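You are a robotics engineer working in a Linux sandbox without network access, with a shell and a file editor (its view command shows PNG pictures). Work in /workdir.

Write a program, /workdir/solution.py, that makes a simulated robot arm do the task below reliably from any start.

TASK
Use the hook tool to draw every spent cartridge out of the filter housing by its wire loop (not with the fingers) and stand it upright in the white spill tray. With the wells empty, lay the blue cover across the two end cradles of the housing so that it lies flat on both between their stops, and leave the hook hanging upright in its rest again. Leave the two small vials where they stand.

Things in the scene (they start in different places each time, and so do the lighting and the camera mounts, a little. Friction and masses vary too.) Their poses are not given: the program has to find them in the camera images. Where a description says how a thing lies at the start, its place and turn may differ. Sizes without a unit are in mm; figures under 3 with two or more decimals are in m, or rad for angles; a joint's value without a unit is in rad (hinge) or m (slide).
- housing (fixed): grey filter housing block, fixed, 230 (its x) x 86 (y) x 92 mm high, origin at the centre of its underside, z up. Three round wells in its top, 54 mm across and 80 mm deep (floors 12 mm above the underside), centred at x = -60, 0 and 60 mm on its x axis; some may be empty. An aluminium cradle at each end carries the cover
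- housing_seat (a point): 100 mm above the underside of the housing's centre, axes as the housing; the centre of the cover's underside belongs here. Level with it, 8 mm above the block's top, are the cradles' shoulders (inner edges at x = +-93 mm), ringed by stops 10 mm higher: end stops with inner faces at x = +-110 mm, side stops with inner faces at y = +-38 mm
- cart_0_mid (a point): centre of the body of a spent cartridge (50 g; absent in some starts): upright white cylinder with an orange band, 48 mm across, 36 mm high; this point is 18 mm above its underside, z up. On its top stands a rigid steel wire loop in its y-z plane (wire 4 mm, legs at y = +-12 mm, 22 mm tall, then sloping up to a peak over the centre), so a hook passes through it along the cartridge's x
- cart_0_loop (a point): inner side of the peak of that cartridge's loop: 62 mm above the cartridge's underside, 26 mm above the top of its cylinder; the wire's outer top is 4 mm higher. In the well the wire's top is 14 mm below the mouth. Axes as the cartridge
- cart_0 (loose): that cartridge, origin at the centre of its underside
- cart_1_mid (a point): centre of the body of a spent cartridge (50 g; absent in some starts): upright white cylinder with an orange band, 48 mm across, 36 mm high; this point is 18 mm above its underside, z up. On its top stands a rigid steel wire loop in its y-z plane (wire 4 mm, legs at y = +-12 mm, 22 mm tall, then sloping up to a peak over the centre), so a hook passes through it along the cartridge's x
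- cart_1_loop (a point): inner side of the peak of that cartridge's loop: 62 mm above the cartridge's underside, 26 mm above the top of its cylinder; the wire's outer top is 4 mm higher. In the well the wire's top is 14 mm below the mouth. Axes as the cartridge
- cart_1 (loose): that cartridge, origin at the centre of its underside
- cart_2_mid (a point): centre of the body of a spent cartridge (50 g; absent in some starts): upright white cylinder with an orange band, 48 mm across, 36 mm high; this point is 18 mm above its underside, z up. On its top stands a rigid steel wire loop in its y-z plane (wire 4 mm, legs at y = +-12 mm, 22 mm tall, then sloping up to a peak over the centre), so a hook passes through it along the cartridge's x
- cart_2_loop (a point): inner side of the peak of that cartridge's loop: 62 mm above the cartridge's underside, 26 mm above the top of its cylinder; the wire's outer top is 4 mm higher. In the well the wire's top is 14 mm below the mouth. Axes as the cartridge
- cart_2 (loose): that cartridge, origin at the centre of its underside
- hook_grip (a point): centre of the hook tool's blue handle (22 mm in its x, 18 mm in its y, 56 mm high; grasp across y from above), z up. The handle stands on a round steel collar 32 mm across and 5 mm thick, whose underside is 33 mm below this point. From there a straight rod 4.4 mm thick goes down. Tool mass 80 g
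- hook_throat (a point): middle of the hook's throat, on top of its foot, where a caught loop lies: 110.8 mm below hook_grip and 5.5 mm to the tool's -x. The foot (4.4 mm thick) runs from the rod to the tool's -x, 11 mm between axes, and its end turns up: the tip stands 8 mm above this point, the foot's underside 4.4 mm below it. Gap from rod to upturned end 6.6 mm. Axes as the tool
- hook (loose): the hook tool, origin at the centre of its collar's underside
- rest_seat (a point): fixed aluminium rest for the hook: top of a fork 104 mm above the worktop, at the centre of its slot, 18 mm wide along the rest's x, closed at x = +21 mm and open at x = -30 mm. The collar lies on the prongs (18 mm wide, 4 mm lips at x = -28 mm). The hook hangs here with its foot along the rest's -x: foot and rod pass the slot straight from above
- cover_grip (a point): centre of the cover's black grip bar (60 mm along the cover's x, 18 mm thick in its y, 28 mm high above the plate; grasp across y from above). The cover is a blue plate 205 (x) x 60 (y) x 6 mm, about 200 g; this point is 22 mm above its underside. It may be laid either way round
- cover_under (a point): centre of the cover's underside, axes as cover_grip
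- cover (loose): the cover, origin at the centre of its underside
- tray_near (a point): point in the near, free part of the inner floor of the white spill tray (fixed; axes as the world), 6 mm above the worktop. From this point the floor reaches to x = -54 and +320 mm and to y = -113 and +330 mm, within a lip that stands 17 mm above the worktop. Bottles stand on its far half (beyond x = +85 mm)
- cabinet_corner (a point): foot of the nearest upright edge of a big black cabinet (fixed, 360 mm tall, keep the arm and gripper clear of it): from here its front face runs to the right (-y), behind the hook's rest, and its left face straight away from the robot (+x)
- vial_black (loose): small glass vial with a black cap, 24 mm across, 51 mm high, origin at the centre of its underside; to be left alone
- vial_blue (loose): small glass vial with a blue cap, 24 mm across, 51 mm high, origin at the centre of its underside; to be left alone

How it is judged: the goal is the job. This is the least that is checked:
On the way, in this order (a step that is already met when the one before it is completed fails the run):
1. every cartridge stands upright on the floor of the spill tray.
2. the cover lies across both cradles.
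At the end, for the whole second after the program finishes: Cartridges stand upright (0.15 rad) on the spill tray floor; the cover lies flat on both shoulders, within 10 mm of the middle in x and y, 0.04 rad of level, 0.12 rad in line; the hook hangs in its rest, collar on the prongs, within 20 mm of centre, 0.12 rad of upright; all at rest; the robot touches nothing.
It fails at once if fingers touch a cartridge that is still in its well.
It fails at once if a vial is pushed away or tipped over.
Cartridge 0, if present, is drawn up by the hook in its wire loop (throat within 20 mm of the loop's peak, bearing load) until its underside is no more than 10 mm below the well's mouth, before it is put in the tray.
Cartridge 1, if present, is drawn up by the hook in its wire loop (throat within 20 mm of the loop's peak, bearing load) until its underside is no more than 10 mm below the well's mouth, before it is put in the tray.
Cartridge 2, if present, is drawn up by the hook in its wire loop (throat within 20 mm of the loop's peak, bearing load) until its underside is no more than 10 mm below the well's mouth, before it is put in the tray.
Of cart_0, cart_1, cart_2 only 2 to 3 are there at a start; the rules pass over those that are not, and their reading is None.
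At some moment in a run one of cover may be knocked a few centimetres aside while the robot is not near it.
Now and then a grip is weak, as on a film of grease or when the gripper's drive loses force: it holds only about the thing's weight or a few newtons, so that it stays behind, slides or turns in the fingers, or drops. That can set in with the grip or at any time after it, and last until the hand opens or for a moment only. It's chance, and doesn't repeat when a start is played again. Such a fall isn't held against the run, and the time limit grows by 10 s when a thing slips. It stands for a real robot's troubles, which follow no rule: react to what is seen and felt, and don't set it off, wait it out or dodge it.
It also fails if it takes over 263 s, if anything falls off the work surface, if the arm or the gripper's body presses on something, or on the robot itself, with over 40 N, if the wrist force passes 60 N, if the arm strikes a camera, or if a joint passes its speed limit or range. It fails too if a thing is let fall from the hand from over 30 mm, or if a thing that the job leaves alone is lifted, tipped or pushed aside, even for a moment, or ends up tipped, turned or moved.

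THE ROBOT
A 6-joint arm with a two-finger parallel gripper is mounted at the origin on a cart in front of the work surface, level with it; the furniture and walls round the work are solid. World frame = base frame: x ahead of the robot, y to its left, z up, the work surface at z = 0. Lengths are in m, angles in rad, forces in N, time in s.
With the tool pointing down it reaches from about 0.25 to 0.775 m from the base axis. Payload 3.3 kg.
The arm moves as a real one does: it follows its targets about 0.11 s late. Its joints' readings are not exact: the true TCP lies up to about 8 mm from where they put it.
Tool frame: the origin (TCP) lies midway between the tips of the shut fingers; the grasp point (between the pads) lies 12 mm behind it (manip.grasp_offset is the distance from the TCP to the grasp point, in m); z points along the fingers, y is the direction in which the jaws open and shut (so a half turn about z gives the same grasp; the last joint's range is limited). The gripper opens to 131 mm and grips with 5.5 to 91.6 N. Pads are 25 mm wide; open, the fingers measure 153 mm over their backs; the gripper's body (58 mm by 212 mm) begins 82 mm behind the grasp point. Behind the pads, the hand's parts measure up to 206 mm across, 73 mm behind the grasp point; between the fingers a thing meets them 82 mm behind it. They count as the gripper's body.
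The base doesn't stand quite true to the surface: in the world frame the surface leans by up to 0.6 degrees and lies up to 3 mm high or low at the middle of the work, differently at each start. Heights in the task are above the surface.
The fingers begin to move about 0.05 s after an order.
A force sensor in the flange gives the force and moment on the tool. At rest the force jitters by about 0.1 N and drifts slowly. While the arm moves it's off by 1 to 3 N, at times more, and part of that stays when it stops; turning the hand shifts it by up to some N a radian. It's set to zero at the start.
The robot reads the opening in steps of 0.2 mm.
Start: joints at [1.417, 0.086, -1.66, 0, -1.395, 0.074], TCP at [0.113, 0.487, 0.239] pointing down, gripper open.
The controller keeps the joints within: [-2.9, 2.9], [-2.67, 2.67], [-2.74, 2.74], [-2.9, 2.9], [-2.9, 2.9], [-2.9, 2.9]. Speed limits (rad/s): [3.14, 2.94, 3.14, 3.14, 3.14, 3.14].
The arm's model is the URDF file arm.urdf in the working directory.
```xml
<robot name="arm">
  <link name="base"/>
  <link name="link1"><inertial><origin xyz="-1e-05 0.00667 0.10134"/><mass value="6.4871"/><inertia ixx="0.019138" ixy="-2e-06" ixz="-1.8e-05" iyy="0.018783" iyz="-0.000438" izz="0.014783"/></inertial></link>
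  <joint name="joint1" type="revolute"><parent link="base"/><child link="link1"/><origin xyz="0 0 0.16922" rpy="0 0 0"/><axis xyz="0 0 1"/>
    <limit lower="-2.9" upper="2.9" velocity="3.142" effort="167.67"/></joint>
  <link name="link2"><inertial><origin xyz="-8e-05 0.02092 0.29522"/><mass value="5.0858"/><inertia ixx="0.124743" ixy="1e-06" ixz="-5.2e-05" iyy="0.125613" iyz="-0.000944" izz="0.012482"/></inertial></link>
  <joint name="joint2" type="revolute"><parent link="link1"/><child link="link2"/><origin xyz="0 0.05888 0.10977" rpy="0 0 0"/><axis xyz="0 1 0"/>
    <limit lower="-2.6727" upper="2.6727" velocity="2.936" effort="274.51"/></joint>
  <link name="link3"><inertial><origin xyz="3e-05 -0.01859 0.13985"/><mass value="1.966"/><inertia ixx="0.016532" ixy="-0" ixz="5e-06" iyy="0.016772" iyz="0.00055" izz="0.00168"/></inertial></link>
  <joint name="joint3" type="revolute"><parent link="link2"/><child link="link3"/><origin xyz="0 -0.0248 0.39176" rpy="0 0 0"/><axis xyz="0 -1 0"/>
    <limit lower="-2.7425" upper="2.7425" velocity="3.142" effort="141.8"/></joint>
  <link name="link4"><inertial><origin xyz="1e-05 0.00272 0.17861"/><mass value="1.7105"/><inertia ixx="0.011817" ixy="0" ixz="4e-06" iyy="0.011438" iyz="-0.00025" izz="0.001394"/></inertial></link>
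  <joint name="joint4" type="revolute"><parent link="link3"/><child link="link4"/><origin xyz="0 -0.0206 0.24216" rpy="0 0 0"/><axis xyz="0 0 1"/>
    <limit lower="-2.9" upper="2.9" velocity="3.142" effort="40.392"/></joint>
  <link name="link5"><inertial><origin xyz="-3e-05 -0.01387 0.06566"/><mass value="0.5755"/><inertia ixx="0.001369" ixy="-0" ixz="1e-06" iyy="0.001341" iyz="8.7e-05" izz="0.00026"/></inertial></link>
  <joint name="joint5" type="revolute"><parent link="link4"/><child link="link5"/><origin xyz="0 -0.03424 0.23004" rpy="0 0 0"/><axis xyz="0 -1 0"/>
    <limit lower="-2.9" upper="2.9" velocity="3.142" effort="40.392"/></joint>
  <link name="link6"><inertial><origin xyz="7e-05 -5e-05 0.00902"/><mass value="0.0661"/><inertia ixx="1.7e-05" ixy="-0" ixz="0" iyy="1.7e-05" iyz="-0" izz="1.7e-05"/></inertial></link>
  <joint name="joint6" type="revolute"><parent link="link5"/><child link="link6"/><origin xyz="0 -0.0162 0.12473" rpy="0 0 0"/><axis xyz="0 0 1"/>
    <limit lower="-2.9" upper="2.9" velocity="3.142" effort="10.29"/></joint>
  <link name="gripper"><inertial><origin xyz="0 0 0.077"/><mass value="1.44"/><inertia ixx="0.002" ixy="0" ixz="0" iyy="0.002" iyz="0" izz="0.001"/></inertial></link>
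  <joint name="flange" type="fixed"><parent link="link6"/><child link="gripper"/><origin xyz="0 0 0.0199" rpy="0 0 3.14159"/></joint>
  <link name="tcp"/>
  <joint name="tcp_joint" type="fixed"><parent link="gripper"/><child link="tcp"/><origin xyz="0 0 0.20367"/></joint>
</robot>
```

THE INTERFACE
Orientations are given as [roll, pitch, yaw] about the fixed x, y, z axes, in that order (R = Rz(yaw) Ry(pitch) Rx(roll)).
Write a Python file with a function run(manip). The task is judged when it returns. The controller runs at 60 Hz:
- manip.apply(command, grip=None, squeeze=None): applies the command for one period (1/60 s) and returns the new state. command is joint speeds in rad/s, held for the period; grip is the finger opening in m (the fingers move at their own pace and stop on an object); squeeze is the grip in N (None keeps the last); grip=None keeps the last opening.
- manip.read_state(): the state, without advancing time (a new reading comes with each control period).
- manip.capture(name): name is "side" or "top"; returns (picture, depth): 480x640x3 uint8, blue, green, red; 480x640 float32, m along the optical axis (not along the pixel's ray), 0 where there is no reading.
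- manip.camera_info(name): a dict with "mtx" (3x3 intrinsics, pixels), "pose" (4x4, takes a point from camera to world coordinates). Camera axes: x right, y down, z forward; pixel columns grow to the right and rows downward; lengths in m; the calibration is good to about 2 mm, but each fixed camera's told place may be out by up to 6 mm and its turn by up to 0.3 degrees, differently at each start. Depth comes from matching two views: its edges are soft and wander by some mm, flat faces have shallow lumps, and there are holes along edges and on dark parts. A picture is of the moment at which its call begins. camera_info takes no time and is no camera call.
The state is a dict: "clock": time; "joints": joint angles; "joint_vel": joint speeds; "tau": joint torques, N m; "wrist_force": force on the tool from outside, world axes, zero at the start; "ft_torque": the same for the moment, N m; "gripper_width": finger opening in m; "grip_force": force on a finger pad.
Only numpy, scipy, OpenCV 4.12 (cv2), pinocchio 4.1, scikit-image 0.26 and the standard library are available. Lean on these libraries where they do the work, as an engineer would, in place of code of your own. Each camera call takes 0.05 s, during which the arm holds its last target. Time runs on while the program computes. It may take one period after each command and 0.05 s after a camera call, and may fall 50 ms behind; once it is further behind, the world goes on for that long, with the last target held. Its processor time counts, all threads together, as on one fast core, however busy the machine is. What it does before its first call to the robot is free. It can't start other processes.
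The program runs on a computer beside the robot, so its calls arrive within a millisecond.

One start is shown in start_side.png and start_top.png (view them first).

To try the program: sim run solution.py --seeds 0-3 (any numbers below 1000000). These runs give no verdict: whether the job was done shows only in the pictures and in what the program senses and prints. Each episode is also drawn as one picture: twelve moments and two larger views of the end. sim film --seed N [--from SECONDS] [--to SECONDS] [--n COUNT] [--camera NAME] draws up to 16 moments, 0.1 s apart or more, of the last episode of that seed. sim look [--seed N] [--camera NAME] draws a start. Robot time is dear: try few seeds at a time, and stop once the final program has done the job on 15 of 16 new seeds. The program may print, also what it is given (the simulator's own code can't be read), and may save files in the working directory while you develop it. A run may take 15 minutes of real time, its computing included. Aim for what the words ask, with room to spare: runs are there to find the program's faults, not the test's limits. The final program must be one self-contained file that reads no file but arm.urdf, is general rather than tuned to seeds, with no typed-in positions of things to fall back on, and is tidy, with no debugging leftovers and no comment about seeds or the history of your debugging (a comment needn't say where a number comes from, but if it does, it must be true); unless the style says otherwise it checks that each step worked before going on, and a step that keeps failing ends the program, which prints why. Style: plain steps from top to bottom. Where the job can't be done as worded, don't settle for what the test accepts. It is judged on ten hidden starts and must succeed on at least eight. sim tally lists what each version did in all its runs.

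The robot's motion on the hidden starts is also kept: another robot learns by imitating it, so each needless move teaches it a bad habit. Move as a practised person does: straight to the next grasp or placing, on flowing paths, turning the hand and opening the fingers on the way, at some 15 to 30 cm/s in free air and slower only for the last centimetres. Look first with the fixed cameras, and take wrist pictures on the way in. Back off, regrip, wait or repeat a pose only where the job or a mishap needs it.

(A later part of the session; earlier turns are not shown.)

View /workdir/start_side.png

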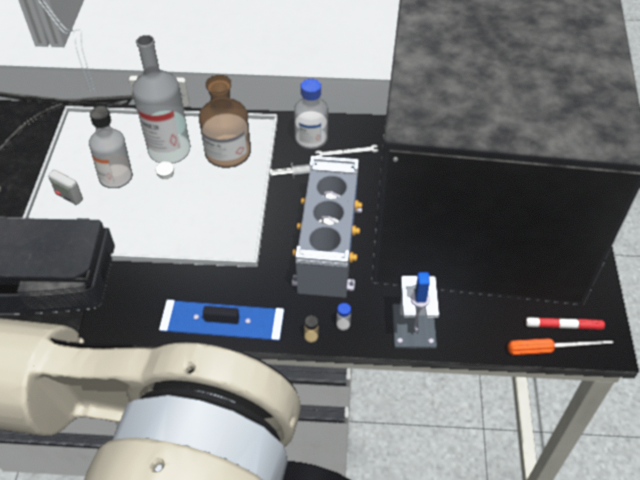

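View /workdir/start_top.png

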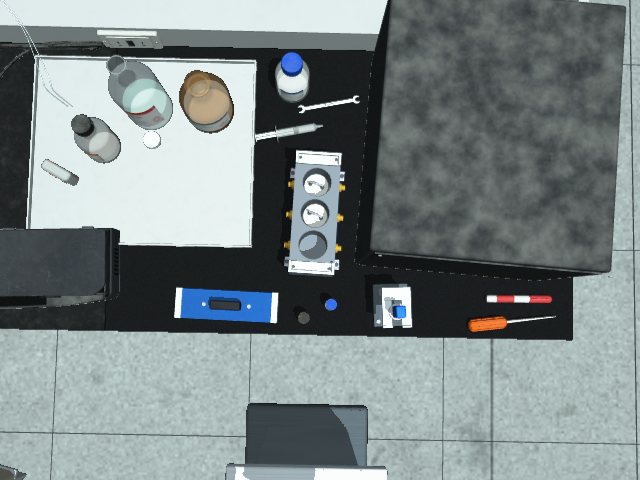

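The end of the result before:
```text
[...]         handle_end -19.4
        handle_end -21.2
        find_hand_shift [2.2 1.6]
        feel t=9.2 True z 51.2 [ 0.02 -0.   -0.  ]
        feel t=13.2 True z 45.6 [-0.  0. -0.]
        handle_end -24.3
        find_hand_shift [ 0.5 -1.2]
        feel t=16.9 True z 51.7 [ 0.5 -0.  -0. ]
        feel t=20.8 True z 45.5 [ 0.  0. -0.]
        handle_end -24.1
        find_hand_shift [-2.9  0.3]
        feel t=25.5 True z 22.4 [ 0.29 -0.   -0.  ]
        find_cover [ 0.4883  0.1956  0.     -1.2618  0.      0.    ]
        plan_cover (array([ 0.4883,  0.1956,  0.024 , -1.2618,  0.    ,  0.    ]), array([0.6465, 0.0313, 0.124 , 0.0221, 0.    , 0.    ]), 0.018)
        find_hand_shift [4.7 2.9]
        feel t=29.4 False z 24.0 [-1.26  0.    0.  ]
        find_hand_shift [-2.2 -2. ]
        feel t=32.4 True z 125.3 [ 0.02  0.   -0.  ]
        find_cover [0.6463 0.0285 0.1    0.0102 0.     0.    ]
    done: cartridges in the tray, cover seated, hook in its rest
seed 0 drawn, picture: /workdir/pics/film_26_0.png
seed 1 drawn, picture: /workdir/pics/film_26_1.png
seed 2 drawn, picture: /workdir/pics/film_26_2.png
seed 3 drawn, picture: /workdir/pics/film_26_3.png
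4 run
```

```bash
cd /workdir; python3 gl.py 1; python3 - <<'E'
from common import *
L,P,I=rec(1)
for r in L[(L[:,0]>31.1)&(L[:,0]<34.5)][::4]: print('%.2f'%r[0],fk(r[1:7])[:3,3].round(3),r[7:10].round(1),r[10:13].round(2),r[13:].round(4))
cv2.imwrite('a.png',cv2.resize(P[-1][2][60:380,80:480],None,fx=3,fy=3))
E
sim film --seed 1 --from 31 --to 35.5 --n 12
```

View /workdir/pics/film_26_1.png

```text
1 0.2:131.2/0 4.5:17.6/70 4.7:17.8/35 9.4:17.6/70 27.6:28.7/0 31.5:59.6/70 31.7:60.0/13 31.9:51.1/0
31.11 [0.471 0.233 0.027] [-5.7  1.2 -0.3] [ 0.    0.02 -0.03] [0.0921 0.    ]
31.18 [0.47  0.233 0.025] [-5.9  1.1 -0. ] [ 0.01  0.02 -0.04] [0.0921 0.    ]
31.24 [0.47  0.233 0.024] [-6.   0.7  0.2] [ 0.    0.03 -0.04] [0.0921 0.    ]
31.31 [0.471 0.233 0.024] [-5.9  0.6  0.2] [ 0.01  0.02 -0.04] [0.0894 0.    ]
31.38 [0.471 0.233 0.024] [-5.9  0.6  0.2] [ 0.    0.02 -0.03] [0.0776 0.    ]
31.44 [0.471 0.233 0.024] [-5.7  0.6  0.3] [ 0.01  0.02 -0.04] [0.0628 0.    ]
31.51 [0.471 0.233 0.024] [-6.   0.4  0.2] [-0.2   0.09 -0.03] [ 0.0596 70.0013]
31.57 [0.471 0.233 0.024] [-6.   0.3 -0.1] [-0.19  0.09 -0.05] [ 0.0596 70.0015]
31.64 [0.471 0.233 0.024] [-5.9  0.7  0.2] [-0.18  0.09 -0.03] [ 0.0596 70.0004]
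31.71 [0.471 0.233 0.024] [-5.7  0.7 -1.4] [-0.03  0.02 -0.02] [ 0.06   12.5589]
31.77 [0.469 0.233 0.026] [-4.8  1.6 -2.5] [ 0.18 -0.1  -0.04] [0.06   6.7891]
31.84 [0.466 0.231 0.034] [-6.5  0.5 -2.7] [ 0.07  0.06 -0.04] [0.06   6.5515]
31.91 [0.466 0.231 0.049] [-5.8  1.2 -1.6] [ 0.06  0.04 -0.03] [0.0511 0.    ]
31.98 [0.467 0.232 0.067] [-6.   1.3 -0.5] [ 0.02  0.02 -0.04] [0.0286 0.    ]
32.04 [0.468 0.232 0.085] [-5.7  0.8  0.3] [ 0.01  0.02 -0.02] [0.0388 0.    ]
32.11 [0.469 0.233 0.101] [-5.9  0.9  0.8] [ 0.01  0.04 -0.04] [0.0531 0.    ]
32.17 [0.47  0.233 0.114] [-5.7  0.4  1.2] [ 0.01  0.03 -0.03] [0.0684 0.    ]
32.24 [0.47  0.233 0.121] [-5.7  0.5  1.2] [ 0.01  0.02 -0.03] [0.0835 0.    ]
32.31 [0.47  0.233 0.125] [-5.8  1.3 -0.4] [ 0.02  0.02 -0.04] [0.0899 0.    ]
32.38 [0.469 0.232 0.13 ] [-5.7  1.7 -2.3] [ 0.01  0.03 -0.03] [0.0916 0.    ]
32.44 [0.468 0.232 0.139] [-6.2  1.1 -2.1] [-0.02  0.05 -0.04] [0.0919 0.    ]
32.51 [0.469 0.233 0.153] [-6.   0.1  0.2] [-0.01  0.07 -0.05] [0.0919 0.    ]
32.58 [0.472 0.234 0.166] [-6.3  1.   1.1] [ 0.07  0.09 -0.04] [0.0921 0.    ]
32.64 [0.478 0.233 0.174] [-5.5  1.   1. ] [ 0.06  0.05 -0.03] [0.0921 0.    ]
32.71 [0.484 0.232 0.18 ] [-6.3  0.4  0.9] [ 0.02  0.06 -0.02] [0.0921 0.    ]
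32.77 [0.492 0.229 0.182] [-6.   0.9  0.4] [ 0.01  0.03 -0.01] [0.0921 0.    ]
32.84 [0.499 0.227 0.182] [-5.2 -0.   0.4] [-0.    0.03 -0.  ] [0.0921 0.    ]
32.91 [0.506 0.224 0.183] [-4.5  0.4  0.8] [-0.    0.03  0.  ] [0.0921 0.    ]
32.98 [0.514 0.222 0.184] [-5.1 -0.1  0.4] [0.   0.03 0.  ] [0.0921 0.    ]
33.04 [0.521 0.219 0.185] [-4.8  0.2  0.2] [0.01 0.01 0.  ] [0.0921 0.    ]
33.11 [0.529 0.217 0.186] [-4.  -0.8 -0.1] [-0.01  0.03  0.  ] [0.0921 0.    ]
33.17 [0.537 0.214 0.187] [-3.5 -0.5  0.3] [ 0.    0.01 -0.  ] [0.0921 0.    ]
33.24 [0.544 0.212 0.189] [-2.8 -1.1  1. ] [0.01 0.01 0.02] [0.0921 0.    ]
33.31 [0.552 0.21  0.19 ] [-2.  -1.5  0.3] [-0.    0.02  0.01] [0.0921 0.    ]
33.38 [0.559 0.207 0.191] [-2.8 -1.  -0.8] [0.01 0.01 0.01] [0.0921 0.    ]
33.44 [0.567 0.205 0.192] [-1.7 -0.4  0.2] [0.   0.02 0.01] [0.0921 0.    ]
33.51 [0.575 0.202 0.193] [-1.6 -0.7  0.4] [-0.    0.01  0.02] [0.0921 0.    ]
33.58 [0.582 0.2   0.194] [-1.5  0.1 -0.1] [-0.    0.01  0.01] [0.0921 0.    ]
33.64 [0.59  0.198 0.196] [-0.4  0.   1. ] [0.01 0.   0.01] [0.0921 0.    ]
33.71 [0.597 0.195 0.197] [0.  1.4 0.1] [0.01 0.01 0.02] [0.0921 0.    ]
33.77 [0.605 0.193 0.198] [ 0.1  0.6 -0.5] [0.01 0.   0.01] [0.0921 0.    ]
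33.84 [0.612 0.19  0.199] [0.3 0.9 0.4] [ 0. -0. -0.] [0.0921 0.    ]
33.91 [0.62  0.188 0.2  ] [0.  0.2 0.4] [ 0.   -0.02 -0.  ] [0.0921 0.    ]
33.98 [0.627 0.186 0.201] [ 1.6 -0.  -0.3] [-0.01 -0.06  0.01] [0.0921 0.    ]
34.04 [0.631 0.184 0.202] [ 1.2  0.5 -0.4] [-0.02 -0.08  0.01] [0.0921 0.    ]
34.11 [0.634 0.184 0.202] [ 1.   1.2 -0.3] [-0.01 -0.06 -0.  ] [0.0921 0.    ]
picture: /workdir/pics/part_0_1.png
```

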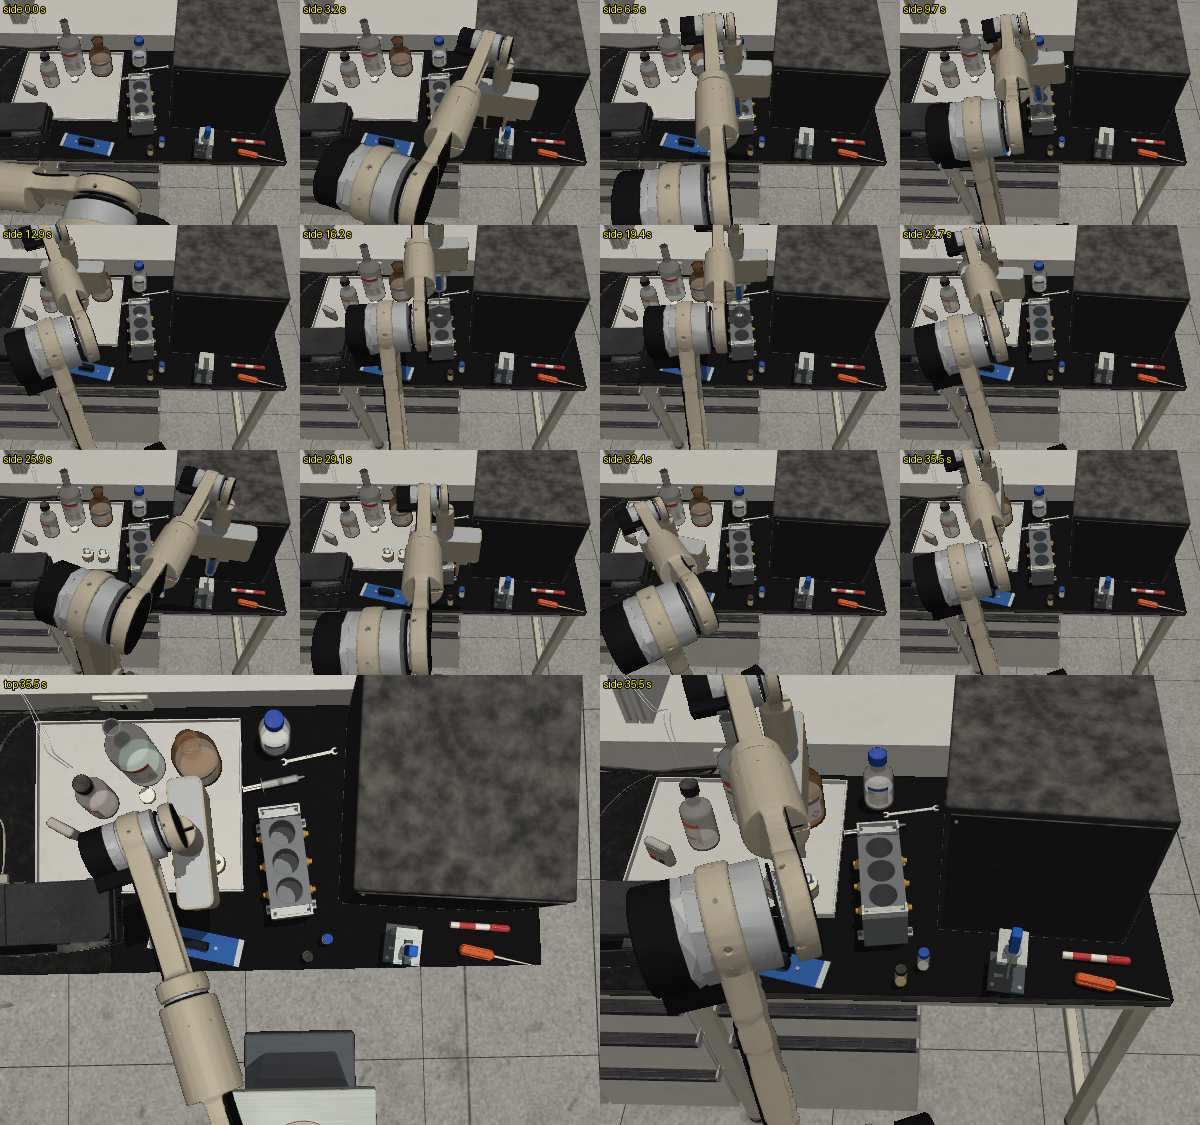

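```bash
cd /workdir; python3 gl.py 0 2 3; python3 - <<'E'
from common import *
L,P,I=rec(1)
for a,b,k in((4.4,5.2,3),(5.2,9,25),(9,9.6,2)):
  for r in L[(L[:,0]>a)&(L[:,0]<b)][::k]: print('%.2f'%r[0],fk(r[1:7])[:3,3].round(4),r[7:10].round(1),r[10:13].round(2),r[13:].round(4))
E
python3 pv.py side 0 1 2
```

View /workdir/a.png

```text
0 0.2:131.2/0 4.4:17.8/65 25.2:25.7/0 29.4:17.6/70 32.8:32.3/0
2 0.2:131.2/0 4.7:17.6/70 33.9:22.8/0 37.9:59.6/70 41.2:64.7/0
3 0.2:131.2/0 4.5:17.8/65 25.6:32.1/0 29.6:17.6/70 32.5:18.6/0
4.41 [ 0.4514 -0.2142  0.1377] [-6.   0.7  0.4] [ 0.01  0.02 -0.03] [0.0356 0.    ]
4.46 [ 0.4514 -0.2142  0.1377] [-6.   0.6  0.4] [ 0.02  0.02 -0.04] [0.0247 0.    ]
4.51 [ 0.4514 -0.2142  0.1377] [-5.9  0.6 -1. ] [-0.    0.05 -0.04] [ 0.0176 69.9778]
4.56 [ 0.4514 -0.2142  0.1377] [-5.9  1.1 -0.9] [ 0.02  0.03 -0.02] [ 0.0176 69.9743]
4.71 [ 0.4514 -0.2142  0.1377] [-5.8  0.3  0.3] [-0.01  0.04 -0.02] [ 0.0178 35.288 ]
4.76 [ 0.4514 -0.2142  0.1377] [-5.6  0.7  0.2] [ 0.02  0.02 -0.03] [ 0.0178 25.2018]
4.81 [ 0.4514 -0.2142  0.1377] [-5.9  0.8  0.2] [ 0.02  0.02 -0.02] [ 0.018  24.2202]
4.86 [ 0.4514 -0.2142  0.1377] [-5.4  0.7  0.1] [-0.   -0.06 -0.04] [ 0.018  24.1071]
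4.91 [ 0.4502 -0.2137  0.1382] [-5.5  0.4 -2.7] [-0.01 -0.02 -0.04] [ 0.018  24.0938]
4.96 [ 0.4482 -0.2129  0.1415] [-6.8  0.3 -3.7] [ 0.03  0.09 -0.04] [ 0.018  24.0923]
5.01 [ 0.4477 -0.2127  0.1487] [-6.4  1.  -2.5] [ 0.03  0.07 -0.03] [ 0.018  24.0909]
5.06 [ 0.4484 -0.213   0.1584] [-6.4  0.7 -1.7] [ 0.01  0.02 -0.02] [ 0.018  24.0916]
5.11 [ 0.4493 -0.2134  0.1691] [-5.4  0.6 -1. ] [ 0.    0.   -0.02] [ 0.018  24.0917]
5.16 [ 0.4499 -0.2136  0.1798] [-5.7 -0.1 -0.7] [ 0.01  0.01 -0.04] [ 0.018  24.0917]
5.21 [ 0.4502 -0.2137  0.1903] [-5.3  0.8 -1.1] [ 0.01  0.01 -0.03] [ 0.018  24.0917]
5.62 [ 0.4532 -0.1866  0.2554] [-5.7 -0.2  0.3] [-0.08 -0.   -0.05] [ 0.018  24.0917]
6.04 [ 0.453  -0.0783  0.2586] [-5.3 -0.3 -0.5] [ 0.01  0.03 -0.03] [ 0.018  24.0918]
6.46 [0.4559 0.024  0.2605] [-7.8  1.7 -1.4] [ 0.18  0.26 -0.03] [ 0.018  24.0915]
6.92 [0.557  0.0334 0.2562] [-6.8  0.9 -1.1] [ 0.1   0.11 -0.01] [ 0.018  24.0915]
7.39 [0.5963 0.0345 0.2284] [-5.4 -0.  -1. ] [ 0.15  0.02 -0.01] [ 0.018  24.0913]
7.81 [0.5955 0.0361 0.2069] [-5.1  0.7 -0. ] [ 0.14  0.02 -0.02] [ 0.018  24.0927]
8.22 [0.5955 0.036  0.1879] [-5.4  0.6 -0.3] [ 0.14  0.02 -0.01] [ 0.018  24.0914]
8.64 [0.5954 0.0349 0.1709] [-5.4  0.5 -0.3] [ 0.14  0.01 -0.02] [ 0.018  24.0913]
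9.01 [0.5956 0.0343 0.1636] [-5.2  0.4 -0.6] [ 0.14  0.02 -0.01] [ 0.018  24.0917]
9.04 [0.5956 0.0343 0.1629] [-5.   0.4 -0.5] [ 0.13  0.02 -0.01] [ 0.018  24.0917]
9.07 [0.5956 0.0343 0.1622] [-5.2  0.1 -0.3] [ 0.14  0.02 -0.03] [ 0.018  24.0915]
9.11 [0.5956 0.0343 0.1616] [-4.8  0.3  2.9] [ 0.13 -0.03 -0.02] [ 0.018  24.0919]
9.14 [0.5958 0.0343 0.1611] [-4.9  0.7  2.9] [ 0.11 -0.01 -0.02] [ 0.018  24.0917]
9.18 [0.5959 0.0342 0.1606] [-4.7  0.5  3. ] [ 0.1  -0.03 -0.02] [ 0.018  24.0915]
9.21 [0.596  0.0342 0.1601] [-5.   0.5  3.5] [ 0.06 -0.03 -0.01] [ 0.018  24.0911]
9.24 [0.596  0.0342 0.1595] [-4.9  0.7  3.1] [ 0.03 -0.03 -0.02] [ 0.018  24.0919]
9.28 [0.596  0.0342 0.1588] [-5.1  0.6  2.8] [-0.03 -0.02 -0.01] [ 0.018  24.0913]
9.31 [0.5959 0.0342 0.1581] [-4.9  0.6  2.8] [-0.07 -0.02 -0.01] [ 0.018  24.0927]
9.34 [0.596  0.0342 0.1575] [-5.   1.2 13. ] [-0.03 -0.01 -0.01] [ 0.0176 70.0062]
9.38 [0.5962 0.0341 0.1574] [-5.7  1.7 17.8] [ 0.17  0.36 -0.06] [ 0.0176 69.9966]
9.41 [0.5962 0.034  0.1574] [-6.3  2.8 17.3] [ 0.31  0.46 -0.05] [ 0.0176 69.9976]
9.44 [0.5962 0.0341 0.1574] [-6.5  2.7 16.9] [ 0.31  0.45 -0.06] [ 0.0176 69.9978]
9.47 [0.5962 0.0341 0.1574] [-6.3  2.6 17.2] [ 0.31  0.47 -0.05] [ 0.0176 69.9979]
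9.51 [0.5962 0.034  0.1574] [-6.4  2.6 16.9] [ 0.31  0.46 -0.05] [ 0.0176 69.9978]
9.54 [0.5962 0.0341 0.1574] [-6.2  2.8 16.8] [ 0.31  0.46 -0.06] [ 0.0176 69.9979]
9.57 [0.5962 0.034  0.1574] [-6.3  2.7 17.1] [ 0.31  0.47 -0.06] [ 0.0176 69.9977]
```

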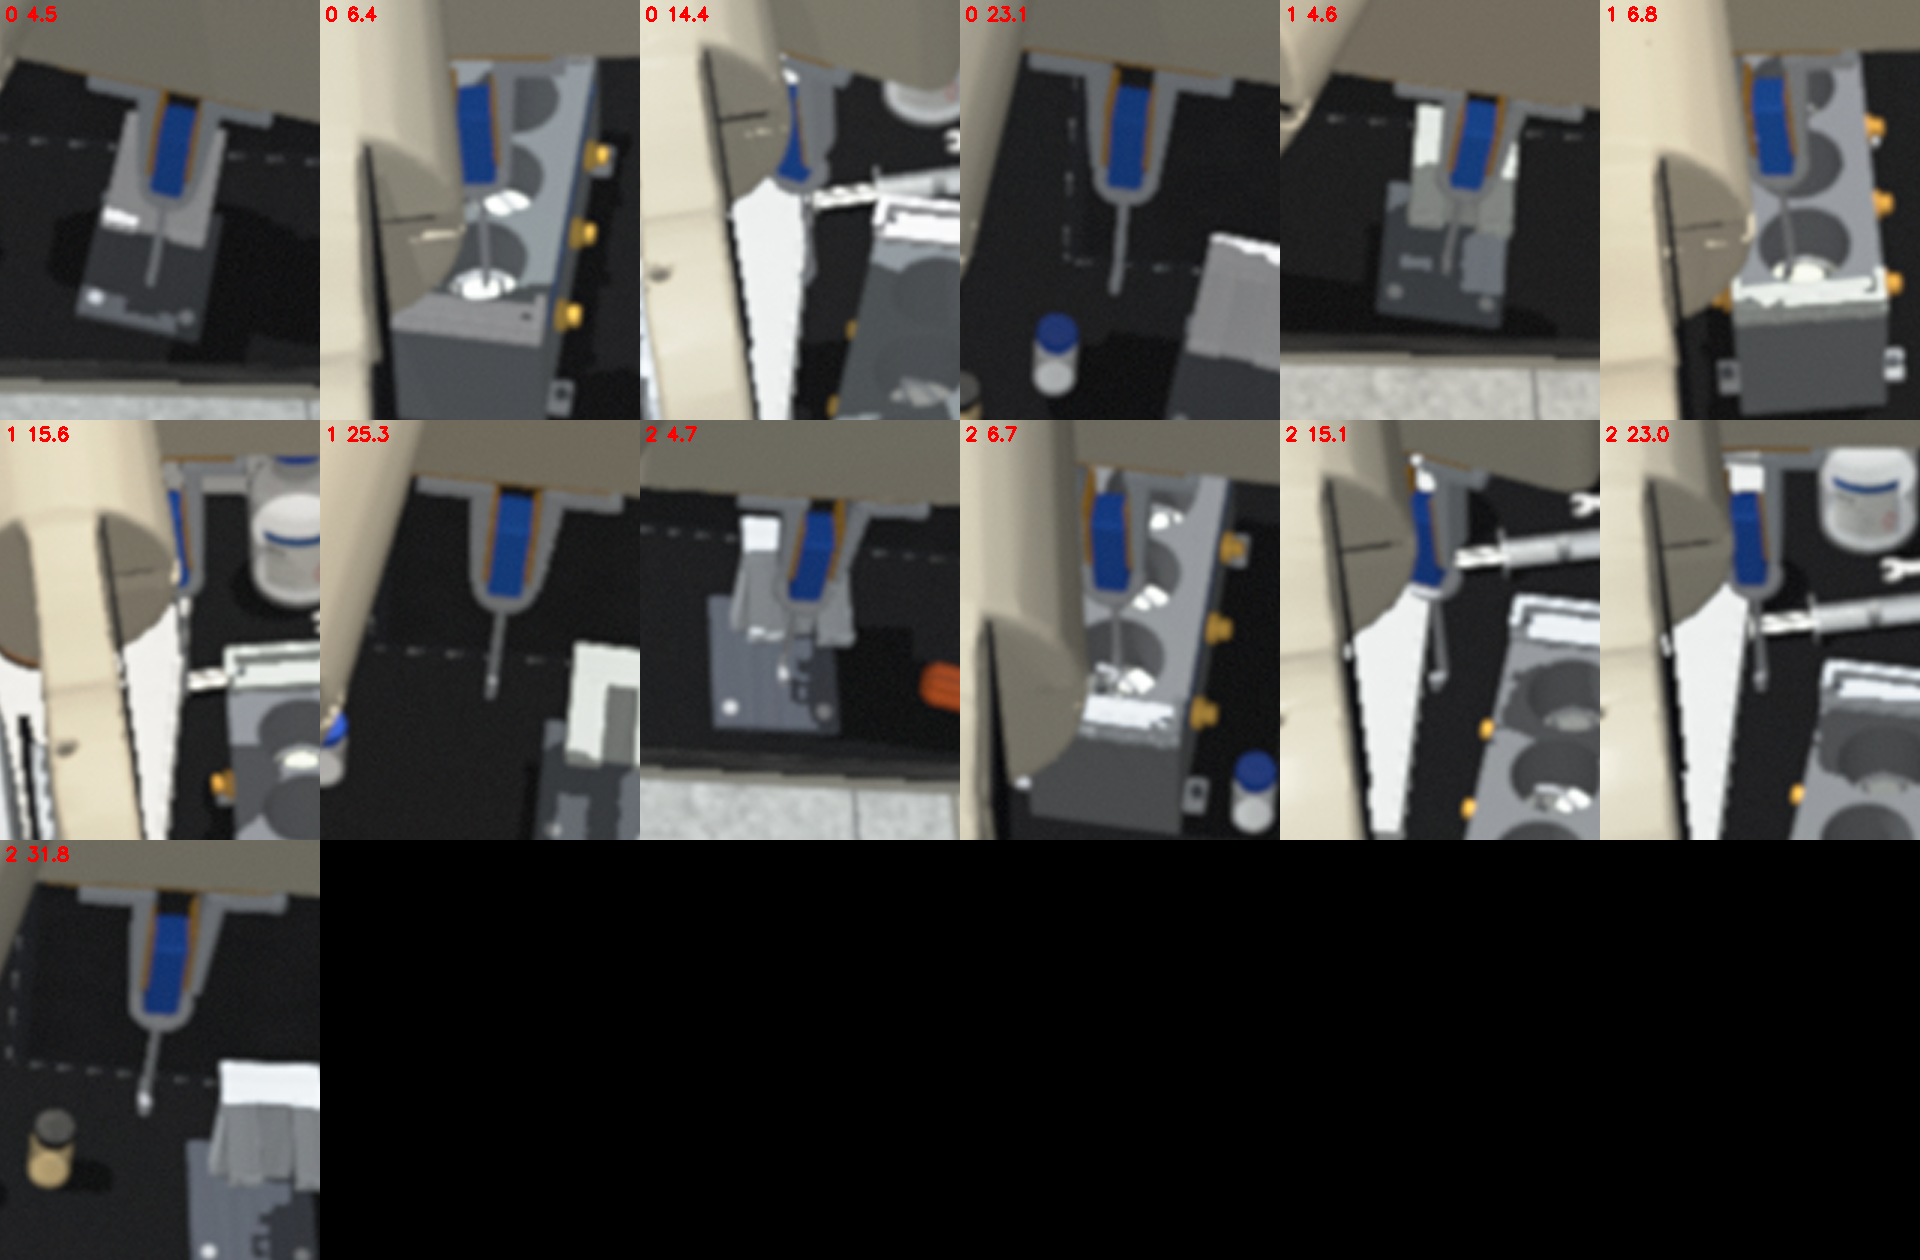

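```bash
cd /workdir; python3 - <<'E'
s=open('solution.py').read()
def rep(a,b):
    global s
    assert s.count(a)==1,a
    s=s.replace(a,b)
def between(a,b,new):
    global s
    i=s.index(a); j=s.index(b,i) if b else len(s); s=s[:i]+new+s[j:]
rep("4.5, 18.0, 70.0","4.5, 30.0, 70.0")
rep("COVER_PLATE, COVER_GRIP = 0.006, 0.024\n","""COVER_PLATE, COVER_GRIP = 0.006, 0.024
FINGER_ROOM = 0.032                       # opening beyond the width of the thing to be grasped
DISC = np.array([(r * np.cos(a), r * np.sin(a), CART_HEIGHT)  # the middle of a cartridge's lid
                 for r in (0.004, 0.008, 0.012) for a in np.arange(12) * np.pi / 6])
""")
between("def well_is_full","def find_cartridges",'''def well_is_full(top, heights, well):
    lid = placed(well, DISC + (0, 0, WELL_FLOOR))
    return np.nanmedian(top.sample(heights, lid)) > WELL_FLOOR + 0.02


''')
between("def find_cover(","def find_hand_shift",'''def find_cover(top, heights):
    """The pose of the cover's underside, wherever it lies or leans."""
    for blob in blobs(top.blue(), 900):
        points = top.cloud(heights, cv2.erode(blob.astype(np.uint8), np.ones((5, 5))) > 0)
        centre = points.mean(0)
        normal = np.linalg.svd(points - centre, full_matrices=False)[2][2]
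        level = abs(normal[2]) > np.cos(0.2)
        normal = np.array([0.0, 0.0, 1.0]) if level else normal * np.sign(normal[2])
        if level and centre[2] < COVER_PLATE + 0.007:
            centre[2] = COVER_PLATE
        elif level and abs(centre[2] - SEAT_HEIGHT - COVER_PLATE) < 0.012:
            centre[2] = SEAT_HEIGHT + COVER_PLATE
        tilt = Rotation.align_vectors([normal], [(0, 0, 1)])[0].as_matrix()
        frame, length, width = rectangle((top.on_plane(blob, centre, normal) - centre) @ tilt)
        if 0.165 < length < 0.22 and 0.045 < width < 0.08:
            under = at(frame, z=-COVER_PLATE)
            pose = pose_of(centre + tilt @ under[:3], tilt @ turn(under))
            if level:
                edges = box_edges(-length / 2, length / 2, 0.03, centre[2])
                frame = fit_edges(top, top.blueness, edges, pose[[0, 1, 3]], (0.003, 0.004, 0.05))
                pose = at(frame, z=pose[2])
            return pose
    raise Failure("the cover is not in sight, or stands on edge")


''')
rep('''        """Head for a waypoint through free air."""
        for self.aim in self.aims(pose, speed):
            self.tick()
''','''        """Head for a waypoint through free air."""
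        for self.aim in self.aims(pose, speed):
            self.tick()
            if self.push() > BUMP_FORCE:
                raise Failure("the hand has run into something")

    def weak(self):
        return self.state["grip_force"] < 0.6 * SQUEEZE

    def lift(self, height, speed=FAST):
        """Lift what was just grasped; if the grip sags, set it back, let go and return False."""
        start = self.aim
        for self.aim in self.aims(np.r_[start[:2], height, start[3:]], speed):
            self.tick()
            if self.weak():
                self.go(np.r_[start[:2], min(self.aim[2], start[2] + 0.02), start[3:]])
                self.feel((start, SLOW))
                self.release(self.held_width + FINGER_ROOM)
                self.go(start, SLOW)
                return False
        return True
''')
between("def approach_hook","def check_tray",'''def approach_hook(arm, scene):
    """Head for the hook from the start, sighting the hand on the way."""
    arm.grip = HANDLE_WIDTH + FINGER_ROOM
    above = at(scene.hook, z=HANDLE_HEIGHT + 0.085)
    arm.go(np.r_[arm.aim[:3] + 0.78 * (above - arm.aim)[:3], above[3:]])
    arm.sight()


def stand_back(arm, scene):
    """Withdraw the empty hand to the front of the bench, and take a clear picture."""
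    arm.work_with((0, 0, 0))
    height = max(arm.aim[2], HANDLE_HEIGHT + 0.07)
    arm.go(np.r_[arm.aim[:2], height, arm.aim[3:]])
    arm.go(np.r_[scene.gate[0] - 0.12, arm.aim[1], height, arm.aim[3:]])
    arm.settle()
    return View(arm.manip, "top")


def take_hook(arm, scene):
    """Grasp the hanging hook and lift it out; returns where its handle ends in a sound grip."""
    hook = scene.hook
    arm.go(at(hook, z=HANDLE_HEIGHT + 0.085))
    arm.go(at(hook, z=HANDLE_HEIGHT + 0.008), BRISK)
    arm.go(at(hook, z=HANDLE_HEIGHT), SLOW)
    arm.settle(0.2)
    arm.sight()
    for _ in range(TRIES):
        arm.grasp(HANDLE_WIDTH)
        sound_end = handle_end(arm)
        hand = arm.hand()
        ahead = (hook[:2] - hand[:2]) @ turn(hand)[:2, 0]
        if arm.lift(REST_HEIGHT + 0.036 - SOLE[2], 0.2):
            arm.work_with(SOLE + (ahead, 0, 0))
            arm.go(at(scene.gate, SOLE[0], z=CRADLE_TOP + 0.035))
            return sound_end
    raise Failure("the grip on the hook keeps sagging")


def hook_sits_true(arm, sound_end):
    """Check the grip and the hook's place in it. If it has slid, the working point follows."""
    end = handle_end(arm)
    if end is not None and sound_end is not None and end - sound_end < -0.011:
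        arm.work_with(np.r_[arm.point[:2], SOLE[2] + end - sound_end])
        return False
    return not arm.weak()


def enter_well(arm, cartridge, roll, sound_end):
    """Lower the hook beside the loop; True if it touches the lid, or else it backs out."""
    lid, side = WELL_FLOOR + CART_HEIGHT, entry_side(roll)
    above = at(cartridge, ENTRY, 0, CRADLE_TOP + 0.03, roll)
    arm.go(above)
    arm.go(at(cartridge, ENTRY, 0, HOUSING_TOP + 0.02, roll), BRISK)
    arm.go(at(cartridge, ENTRY, 0, HOUSING_TOP + 0.014, roll), SLOW)
    arm.sight()
    arm.go(at(cartridge, ENTRY, 0, HOUSING_TOP + 0.009, roll), SLOW)
    if hook_sits_true(arm, sound_end):
        touched = arm.feel((at(cartridge, ENTRY, side, lid + 0.008, roll), SLOW),
                           (at(cartridge, ENTRY, side, lid - 0.009, roll), FEEL))
        if touched and arm.aim[2] < lid + 0.012 and not arm.weak():
            return True
    arm.go(above, BRISK)
    return False


def draw_cartridge(arm, cartridge, roll):
    """Slide the foot through the loop, just above the lid, and draw the cartridge out."""
    level = arm.aim[2] + 0.0045
    arm.go(at(cartridge, ENTRY - 0.002, entry_side(roll) / 2, level, roll), SLOW)
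    arm.go(at(cartridge, -0.002, 0, level, roll), SLOW)
    arm.go(at(cartridge, -0.002, 0, level + 0.003, roll), FEEL)
    arm.go(at(cartridge, -0.001, 0, level + 0.022, roll), SLOW)
    arm.go(at(cartridge, 0, 0, HOUSING_TOP + 0.058, roll), BRISK)
    arm.go(at(cartridge, 0, 0, CRADLE_TOP + 0.08, roll))


def carry_to_tray(arm, scene, cartridge, spot):
    """Bring the hook down toward the spot; True if the well is then seen to be empty."""
    share = (scene.housing[1] + 0.095 - cartridge[1]) / (spot[1] - cartridge[1])
    arm.go(at(cartridge + share * (spot - cartridge), z=CRADLE_TOP + 0.075))
    arm.go(at(spot, z=TRAY_FLOOR + 0.10))
    arm.go(at(spot, z=TRAY_FLOOR + 0.072), BRISK)
    arm.go(at(spot, z=TRAY_FLOOR + 0.064), SLOW)
    top = View(arm.manip, "top")
    return not well_is_full(top, top.heights(), cartridge)


def stand_cartridge(arm, spot):
    """Set the cartridge down and slip the hook out; True if the hook still sits true."""
    lid = TRAY_FLOOR + CART_HEIGHT
    touched = arm.feel((at(spot, z=lid + 0.009), SLOW), (at(spot, z=lid - 0.009), FEEL))
    early = arm.aim[2] - lid
    level = arm.aim[2] + 0.0045
    arm.go(at(spot, 0.001, z=level), SLOW)
    arm.go(at(spot, 0.02, z=level), SLOW)
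    arm.go(at(spot, 0.024, z=level + 0.045), 0.2)
    if early > 0.011:
        arm.work_with(arm.point - (0, 0, early))
        return False
    return touched and not arm.weak()


def leave_tray(arm, scene, toward):
    """Climb toward a frame, so as to be above the cradles on reaching the housing."""
    here = arm.aim[[0, 1, 3]]
    share = (here[1] - scene.housing[1] - 0.07) / (here[1] - toward[1])
    arm.go(at(here + share * (toward - here), z=CRADLE_TOP + 0.03))


def move_cartridges(arm, scene, sound_end):
    """Take the cartridges to the tray one by one; False as soon as the hook cannot be trusted."""
    while scene.cartridges:
        cartridge, spot = scene.cartridges[0], scene.spots[len(scene.cartridges) - 1]
        roll = scene.rolls[0]
        if not enter_well(arm, cartridge, roll, sound_end):
            return False
        draw_cartridge(arm, cartridge, roll)
        sound = carry_to_tray(arm, scene, cartridge, spot)
        if sound:
            del scene.cartridges[0], scene.rolls[0]
            sound = stand_cartridge(arm, spot)
        leave_tray(arm, scene, scene.cartridges[0] if sound and scene.cartridges else scene.gate)
        if not sound:
            return False
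    return True


def hang_hook(arm, scene, sound_end, trusted):
    """Lower the hook through the slot until its collar lies on the prongs, and let go."""
    rest, hanging = scene.rest, HANDLE_HEIGHT + SOLE[2]
    arm.go(at(scene.gate, SOLE[0], z=CRADLE_TOP + 0.035))
    # A hook that has turned in the fingers gets a second try nearer the slot's open end.
    for x in (SOLE[0], SOLE[0] - 0.025):
        arm.go(at(rest, x, z=REST_HEIGHT + 0.04))
        arm.go(at(rest, x, z=REST_HEIGHT + 0.018), BRISK)
        arm.go(at(rest, x, z=REST_HEIGHT + 0.012), SLOW)
        arm.sight()
        arm.go(at(rest, x, z=REST_HEIGHT + 0.007), SLOW)
        speed = BRISK if hook_sits_true(arm, sound_end) and trusted else SLOW
        arm.feel((at(rest, x, z=min(arm.aim[2], REST_HEIGHT - 0.006)), SLOW),
                 (at(rest, SOLE[0], z=hanging + 0.022), speed),
                 (at(rest, SOLE[0], z=hanging + 0.006), SLOW),
                 (at(rest, SOLE[0], z=hanging - 0.017), FEEL))
        if arm.aim[2] < hanging + 0.025:
            arm.release(HANDLE_WIDTH + FINGER_ROOM)
            arm.work_with((0, 0, 0))
            return
    raise Failure("the hook does not go down into its rest")


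def empty_the_wells(arm, scene):
    """Take the hook, move the cartridges and hang it up; after a mishap, take it afresh."""
    for _ in range(TRIES):
        try:
            sound_end = take_hook(arm, scene)
            trusted = move_cartridges(arm, scene, sound_end)
            hang_hook(arm, scene, sound_end, trusted)
            if not scene.cartridges:
                return
            print("the hook does not sit true in the fingers: taking it afresh")
        except Dropped:
            print("the hook is not in the fingers")
            arm.release(HANDLE_WIDTH + FINGER_ROOM)
        top = stand_back(arm, scene)
        scene.survey(top, top.heights())
        if not scene.cartridges:
            return
    raise Failure("the cartridges could not be drawn out")


''')
rep('''    disc = [(r * np.cos(a), r * np.sin(a), TRAY_FLOOR + CART_HEIGHT)
            for r in (0.004, 0.008, 0.012) for a in np.arange(12) * np.pi / 6]
''','')
rep("placed(spot, disc)","placed(spot, DISC + (0, 0, TRAY_FLOOR))")
rep('''    if not cartridges:
        raise Failure("no cartridge is in sight")
''','')
rep('''    """The hook's frame if it hangs in its rest, or else None."""''','''    """The frame of the hook, which must hang in its rest."""''')
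rep('''> 0.022:
        return None''','''> 0.022:
        raise Failure("the hook does not hang in its rest")''')
between("        self.cartridges = find_cartridges(top","        # The gate is",'''        self.rest = find_rest(top, heights)
        self.tall = top.cloud(heights, heights > 0.06)[::2]
        self.survey(top, heights)
        if len(self.cartridges) < 2:
            raise Failure("fewer than two cartridges are in sight")
        # The spots fill from the last, so that no cartridge is carried over another.
        corner = find_tray_corner(top, heights)
        self.spots = [np.r_[corner + (0.06, 0.06 + 0.065 * i), 0.0]
                      for i in range(len(self.cartridges))]
''')
rep('''    def clearance(self''','''    def survey(self, top, heights):
        """Find the hook and the cartridges that are still in their wells."""
        self.hook = find_hanging_hook(top, heights, self.rest)
        self.cartridges = find_cartridges(top, heights, self.housing)
        self.rolls = [self.lean(cartridge) for cartridge in self.cartridges]

    def clearance(self''')
rep("        self.tall = top.cloud(heights, heights > 0.06)[::2]\n","""        tall = top.cloud(heights, heights > 0.06)[::2]
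        self.tall = tall[np.linalg.norm(tall[:, :2] - self.housing[:2], axis=1) < 0.5]
""")
rep('''        """Shut the fingers; True if they hold something of that width."""''','''        """Shut the fingers on something of the given width."""''')
rep('''        self.held_width = width if abs(widths[-1] - width) < 0.003 else None
        return self.held_width is not None
''','''        if abs(widths[-1] - width) > 0.003:
            raise Dropped
        self.held_width = width
''')
rep('"""The fingers have lost what they held."""','"""The fingers have missed or lost what they should hold."""')
between("def take_cover","def cover_is_seated",'''def take_cover(arm, pick, width):
    """Grasp the bar and lift the cover above the cradles."""
    arm.grip = width + FINGER_ROOM
    above = backed(pick, 0.06)
    above[2] = max(above[2], CRADLE_TOP + 0.03)
    arm.go(above)
    arm.go(backed(pick, 0.045))
    arm.go(backed(pick, 0.034), BRISK)
    arm.go(backed(pick, 0.028), SLOW)
    arm.sight()
    arm.go(backed(pick, 0.022), SLOW)
    if arm.feel((pick, SLOW)):
        blocked = np.linalg.norm((arm.aim - pick)[:3]) > 0.012
        arm.go(backed(arm.aim, 0.004), SLOW)
        if blocked:
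            raise Dropped
    for _ in range(TRIES):
        arm.grasp(width)
        if arm.lift(max(CRADLE_TOP + COVER_GRIP, pick[2]) + 0.03):
            return
    raise Failure("the grip on the cover keeps sagging")


def lay_cover(arm, place):
    """Carry the cover over the housing and lower it until it touches."""
    arm.go(np.r_[place[:2], arm.aim[2], place[3:]])
    arm.go(backed(place, 0.026), BRISK)
    arm.go(backed(place, 0.019), SLOW)
    arm.sight()
    arm.go(backed(place, 0.015), FEEL)
    arm.feel((backed(place, 0.008), SLOW), (backed(place, -0.012), FEEL))


''')
between("def close_the_housing",None,'''def close_the_housing(arm, scene, cover):
    """Lay the cover on the cradles; returns the picture that shows it seated."""
    pick, place, width = plan_cover(scene, cover)
    arm.go(np.r_[arm.aim[:2], HANDLE_HEIGHT + 0.07, arm.aim[3:]])
    arm.go(at(scene.gate, z=HANDLE_HEIGHT + 0.05))
    for _ in range(TRIES):
        try:
            take_cover(arm, pick, width)
            lay_cover(arm, place)
            arm.release(width + FINGER_ROOM)
            arm.go(backed(arm.aim, 0.05))
            arm.go(arm.aim + (0, 0.15, 0.025, 0, 0, 0))
            arm.settle()
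            top = View(arm.manip, "top")
        except Dropped:
            print("the cover is not in the fingers")
            arm.release(width + FINGER_ROOM)
            top = stand_back(arm, scene)
        cover = find_cover(top, top.heights())
        if cover_is_seated(cover, scene.housing):
            return top
        print("the cover is not seated: taking it again")
        pick, place, width = plan_cover(scene, cover)
    raise Failure("the cover could not be seated")


# ---------------------------------------------------------------- the job

def run(manip):
    arm = Arm(manip)
    try:
        scene = Scene(View(manip, "top"))
        approach_hook(arm, scene)
        empty_the_wells(arm, scene)
        top = View(manip, "top")
        heights = top.heights()
        check_tray(top, heights, scene)
        top = close_the_housing(arm, scene, find_cover(top, heights))
        find_hanging_hook(top, top.heights(), scene.rest)
        print("done: cartridges in the tray, cover seated, hook in its rest")
    except Failure as reason:
        print("stopped:", reason)
''')
rep('''            if self.weak():
''','''            if self.weak():
                print("the grip sags: setting the load back to grip again")
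''')
open('solution.py','w').write(s)
E
cat > trace.py <<'E'

_out=[]
def _wrap(name, show):
    f = globals()[name]
    def g(*a, **k):
        r = f(*a, **k); print(show(r, *a), end=" "); return r
    globals()[name] = g
def _seat(r,c,h):
    s=at(h,z=.1); return "SEAT%s,%.3f"%((((c[:3]-s[:3])@turn(s))[:2]*1e3).round(1),half_turn(c[3]-h[2]))
_wrap("find_hand_shift", lambda r, *a: "S:None" if r is None else "S(%.0f,%.0f)"%tuple(r[:2] * 1e3))
_wrap("handle_end", lambda r, *a: "E%s"%(r and round(r * 1e3)))
_wrap("cover_is_seated", _seat)
_wrap("find_hanging_hook", lambda r,t,h,rest: "HOOK%s"%((r-rest)[:2]*1e3).round(1))
_wrap("plan_cover", lambda r, *a: "\n PICK%s w%.3f"%(r[0].round(2),r[2]))
_f = Arm.feel; _p=Arm.push
def _push(s):
    r=_p(s); _out.append(r); return r
Arm.push=_push
def _feel(s, *l):
    _out.clear(); r = _f(s, *l); print("[%.1fs %s z%.1f r%.2f n%.1f]" % (s.state["clock"], "hit" if r else "no", s.aim[2] * 1e3, s.aim[4],max(_out[:-4]+[0])),end=" "); return r
Arm.feel = _feel
E
python3 t3.py | cut -c1-150 && ./go.sh 9-12 solution.py trace.py; python3 gl.py 9 10 11 12
```

```text
0.37 [ 0.6044  0.0338 -0.1214] [ 0.   -0.06] [0.0001 0.0002] 0.03 [ 0.5245  0.2628  0.     -1.5084  0.      0.    ] 0.018 box 0.09 0.382
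0.41 [0.6327 0.033  0.1094] [-0.09  0.  ] [0.0006 0.0003] 0.04 [0.4678 0.2366 0.     1.3628 0.     0.    ] 0.06 box 0.091 0.387
0.47 [ 0.5792  0.0234 -0.0973] [ 0.   -0.12 -0.06] [-0.0003  0.    ] 0.029 [0.5014 0.2502 0.     1.3954 0.     0.    ] 0.06 box 0.091 0.382
0.32 [0.6465 0.0313 0.022 ] [0. 0.] [-0.0001  0.0006] 0.03 [ 0.4883  0.1954  0.     -1.2618  0.      0.    ] 0.018 box 0.087 0.376
0.54 [ 0.6302  0.0136 -0.1064] [-0.18 -0.18 -0.18] [0.0007 0.0006] 0.037 [ 0.5003  0.2267  0.     -1.5026  0.      0.    ] 0.06 box 0.088 0.381
0.32 [ 0.6289  0.029  -0.0556] [-0.09 -0.06 -0.03] [0.0002 0.    ] 0.029 [ 0.5016  0.2451  0.     -1.551   0.      0.    ] 0.018 box 0.092 0.379
0.32 [ 0.6086  0.0414 -0.0273] [0. 0.] [0.0002 0.0005] 0.033 [0.4922 0.2235 0.     1.5226 0.     0.    ] 0.018 box 0.088 0.383
0.56 [ 0.6492  0.0026 -0.0628] [-0.18 -0.21 -0.15] [-0.0006  0.    ] 0.032 [0.4873 0.152  0.     1.3735 0.     0.    ] 0.06 box 0.092 0.38
0.31 [0.6427 0.0327 0.069 ] [0. 0.] [0.0005 0.0004] 0.033 [0.4926 0.2321 0.     1.5452 0.     0.    ] 0.018 box 0.09 0.378
0.35 [0.6648 0.0355 0.0647] [-0.03 -0.06  0.  ] [0.0007 0.0007] 0.035 [ 0.4889  0.2436  0.     -1.3004  0.      0.    ] 0.06 box 0.088 0.384
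0.29 [ 0.6338  0.0332 -0.0856] [-0.03 -0.03  0.  ] [ 0.0003 -0.0001] 0.034 [0.5044 0.2332 0.     1.4702 0.     0.    ] 0.018 box 0.093 0.386
0.65 [ 0.6382 -0.0058 -0.1118] [-0.3  -0.21 -0.24] [0.     0.0011] 0.035 [ 0.4493  0.2265  0.     -1.5453  0.      0.    ] 0.06 box 0.088 0.382
seed 9: ran (45.48 s, 0.12 s of it while the program computed)
  peaks (forces smoothed over 0.04 s; joint_speed as a share of its limit): {'wrist_N': 58.43, 'joint_speed': 0.55}
    HOOK[0.7 0.7] S(6,1) S(-2,-3) E-38 S(2,-2) E-33 [8.7s hit z46.8 r-0.03 n1.7] [13.3s hit z39.7 r0.00 n1.9] S(-0,1) E-40 [17.5s hit z46.5 r-0.06 n1.3] [21.8s hit z40.0 r0.00 n1.9] S(0,-2) E-34 [25.7s hit z46.1 r-0.00 n2.0] [29.9s hit z40.1 r0.00 n1.4] S(-2,3) E-37 [34.6s hit z22.7 r-0.00 n1.6] 
     PICK[0.49 0.24 0.02 0.27 0.   0.  ] w0.060 S(5,1) [38.2s no z24.0 r0.00 n0.9] the grip sags: setting the load back to grip again
    [39.0s hit z42.2 r0.00 n2.2] S(-0,-3) [42.7s hit z127.4 r-0.00 n0.9] SEAT[ 0.  -2.8],-0.023 HOOK[-0.1 -0.2] done: cartridges in the tray, cover seated, hook in its rest
seed 10: ran (43.35 s, 0.13 s of it while the program computed)
  peaks (forces smoothed over 0.04 s; joint_speed as a share of its limit): {'wrist_N': 20.74, 'joint_speed': 0.52}
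    HOOK[ 0.3 -0.1] S(0,-2) S(-2,-1) E-18 S(2,-1) ENone [8.3s hit z48.4 r-0.00 n1.2] [12.7s hit z43.1 r0.00 n2.0] S(-0,0) E-22 [16.9s hit z47.9 r-0.03 n0.9] [21.0s hit z42.8 r0.00 n2.4] S(0,-2) E-19 [24.9s hit z47.6 r-0.00 n1.6] [29.0s hit z42.6 r0.00 n1.6] S(-1,2) E-19 [33.5s hit z22.8 r-0.00 n1.6] 
     PICK[ 0.5   0.23  0.02 -0.1   0.    0.  ] w0.060 S(4,2) [37.1s no z24.0 r0.00 n0.9] S(-1,-4) [40.6s hit z123.0 r-0.00 n0.8] SEAT[ 0.8 -0.6],-0.004 HOOK[0.4 0.9] done: cartridges in the tray, cover seated, hook in its rest
seed 11: ran (44.81 s, 0.16 s of it while the program computed)
  peaks (forces smoothed over 0.04 s; joint_speed as a share of its limit): {'wrist_N': 20.65, 'joint_speed': 0.51}
    HOOK[0.  1.1] S(-8,-2) S(-1,-3) E-4 S(1,-0) E-9 [8.7s hit z48.4 r-0.30 n2.5] [13.3s hit z41.7 r0.00 n1.9] S(0,-0) E-8 [17.6s hit z48.6 r-0.21 n1.1] [21.9s hit z41.9 r0.00 n1.8] S(0,-1) E-8 [25.9s hit z48.7 r-0.24 n1.9] [30.1s hit z42.1 r0.00 n1.2] S(-2,2) E-5 [34.8s hit z22.6 r-0.00 n1.8] 
     PICK[0.43 0.26 0.02 0.03 0.   0.  ] w0.060 S(4,1) [38.6s no z24.0 r0.00 n0.8] S(-2,-3) [42.1s hit z125.7 r-0.00 n0.7] SEAT[ 0.7 -1.7],-0.005 HOOK[ 0.5 -0.4] done: cartridges in the tray, cover seated, hook in its rest
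seed 12: ran (44.99 s, 0.14 s of it while the program computed)
  peaks (forces smoothed over 0.04 s; joint_speed as a share of its limit): {'wrist_N': 21.46, 'joint_speed': 0.54}
    HOOK[-0.   0.9] S(-2,1) S(-2,-2) E-17 S(2,1) E-20 [8.8s hit z48.1 r0.00 n2.3] [13.4s hit z41.5 r0.00 n2.0] S(1,-1) E-22 [17.6s hit z48.4 r-0.12 n1.2] [21.9s hit z41.7 r0.00 n1.8] S(-0,-1) E-22 [25.8s hit z48.8 r-0.12 n1.2] [29.9s hit z42.1 r0.00 n1.8] S(-3,2) E-18 [34.8s hit z22.7 r-0.00 n1.8] 
     PICK[ 0.52  0.28  0.02 -0.1   0.    0.  ] w0.060 S(7,1) [38.9s no z24.0 r0.00 n1.1] S(-2,-3) [42.3s hit z125.8 r-0.00 n1.0] SEAT[ 2.  -2.2],-0.004 HOOK[0.6 0.1] done: cartridges in the tray, cover seated, hook in its rest
seed 9 drawn, picture: /workdir/pics/film_30_9.png
seed 10 drawn, picture: /workdir/pics/film_30_10.png
seed 11 drawn, picture: /workdir/pics/film_30_11.png
seed 12 drawn, picture: /workdir/pics/film_30_12.png
4 run
9 0.2:131.2/0 4.3:17.6/70 34.7:22.8/0 38.5:59.6/70 38.7:60.0/9 39.0:58.1/7 39.9:59.6/70 42.8:64.7/0
10 0.2:131.2/0 4.2:17.6/70 33.7:32.1/0 37.3:62.8/1 37.4:59.6/70 40.8:70.7/0
11 0.2:131.2/0 4.4:17.6/70 34.9:20.3/0 38.8:62.8/2 38.9:59.5/70 42.2:64.7/0
12 0.2:131.2/0 4.5:17.6/70 34.9:28.7/0 39.1:59.6/70 42.4:64.7/0
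```

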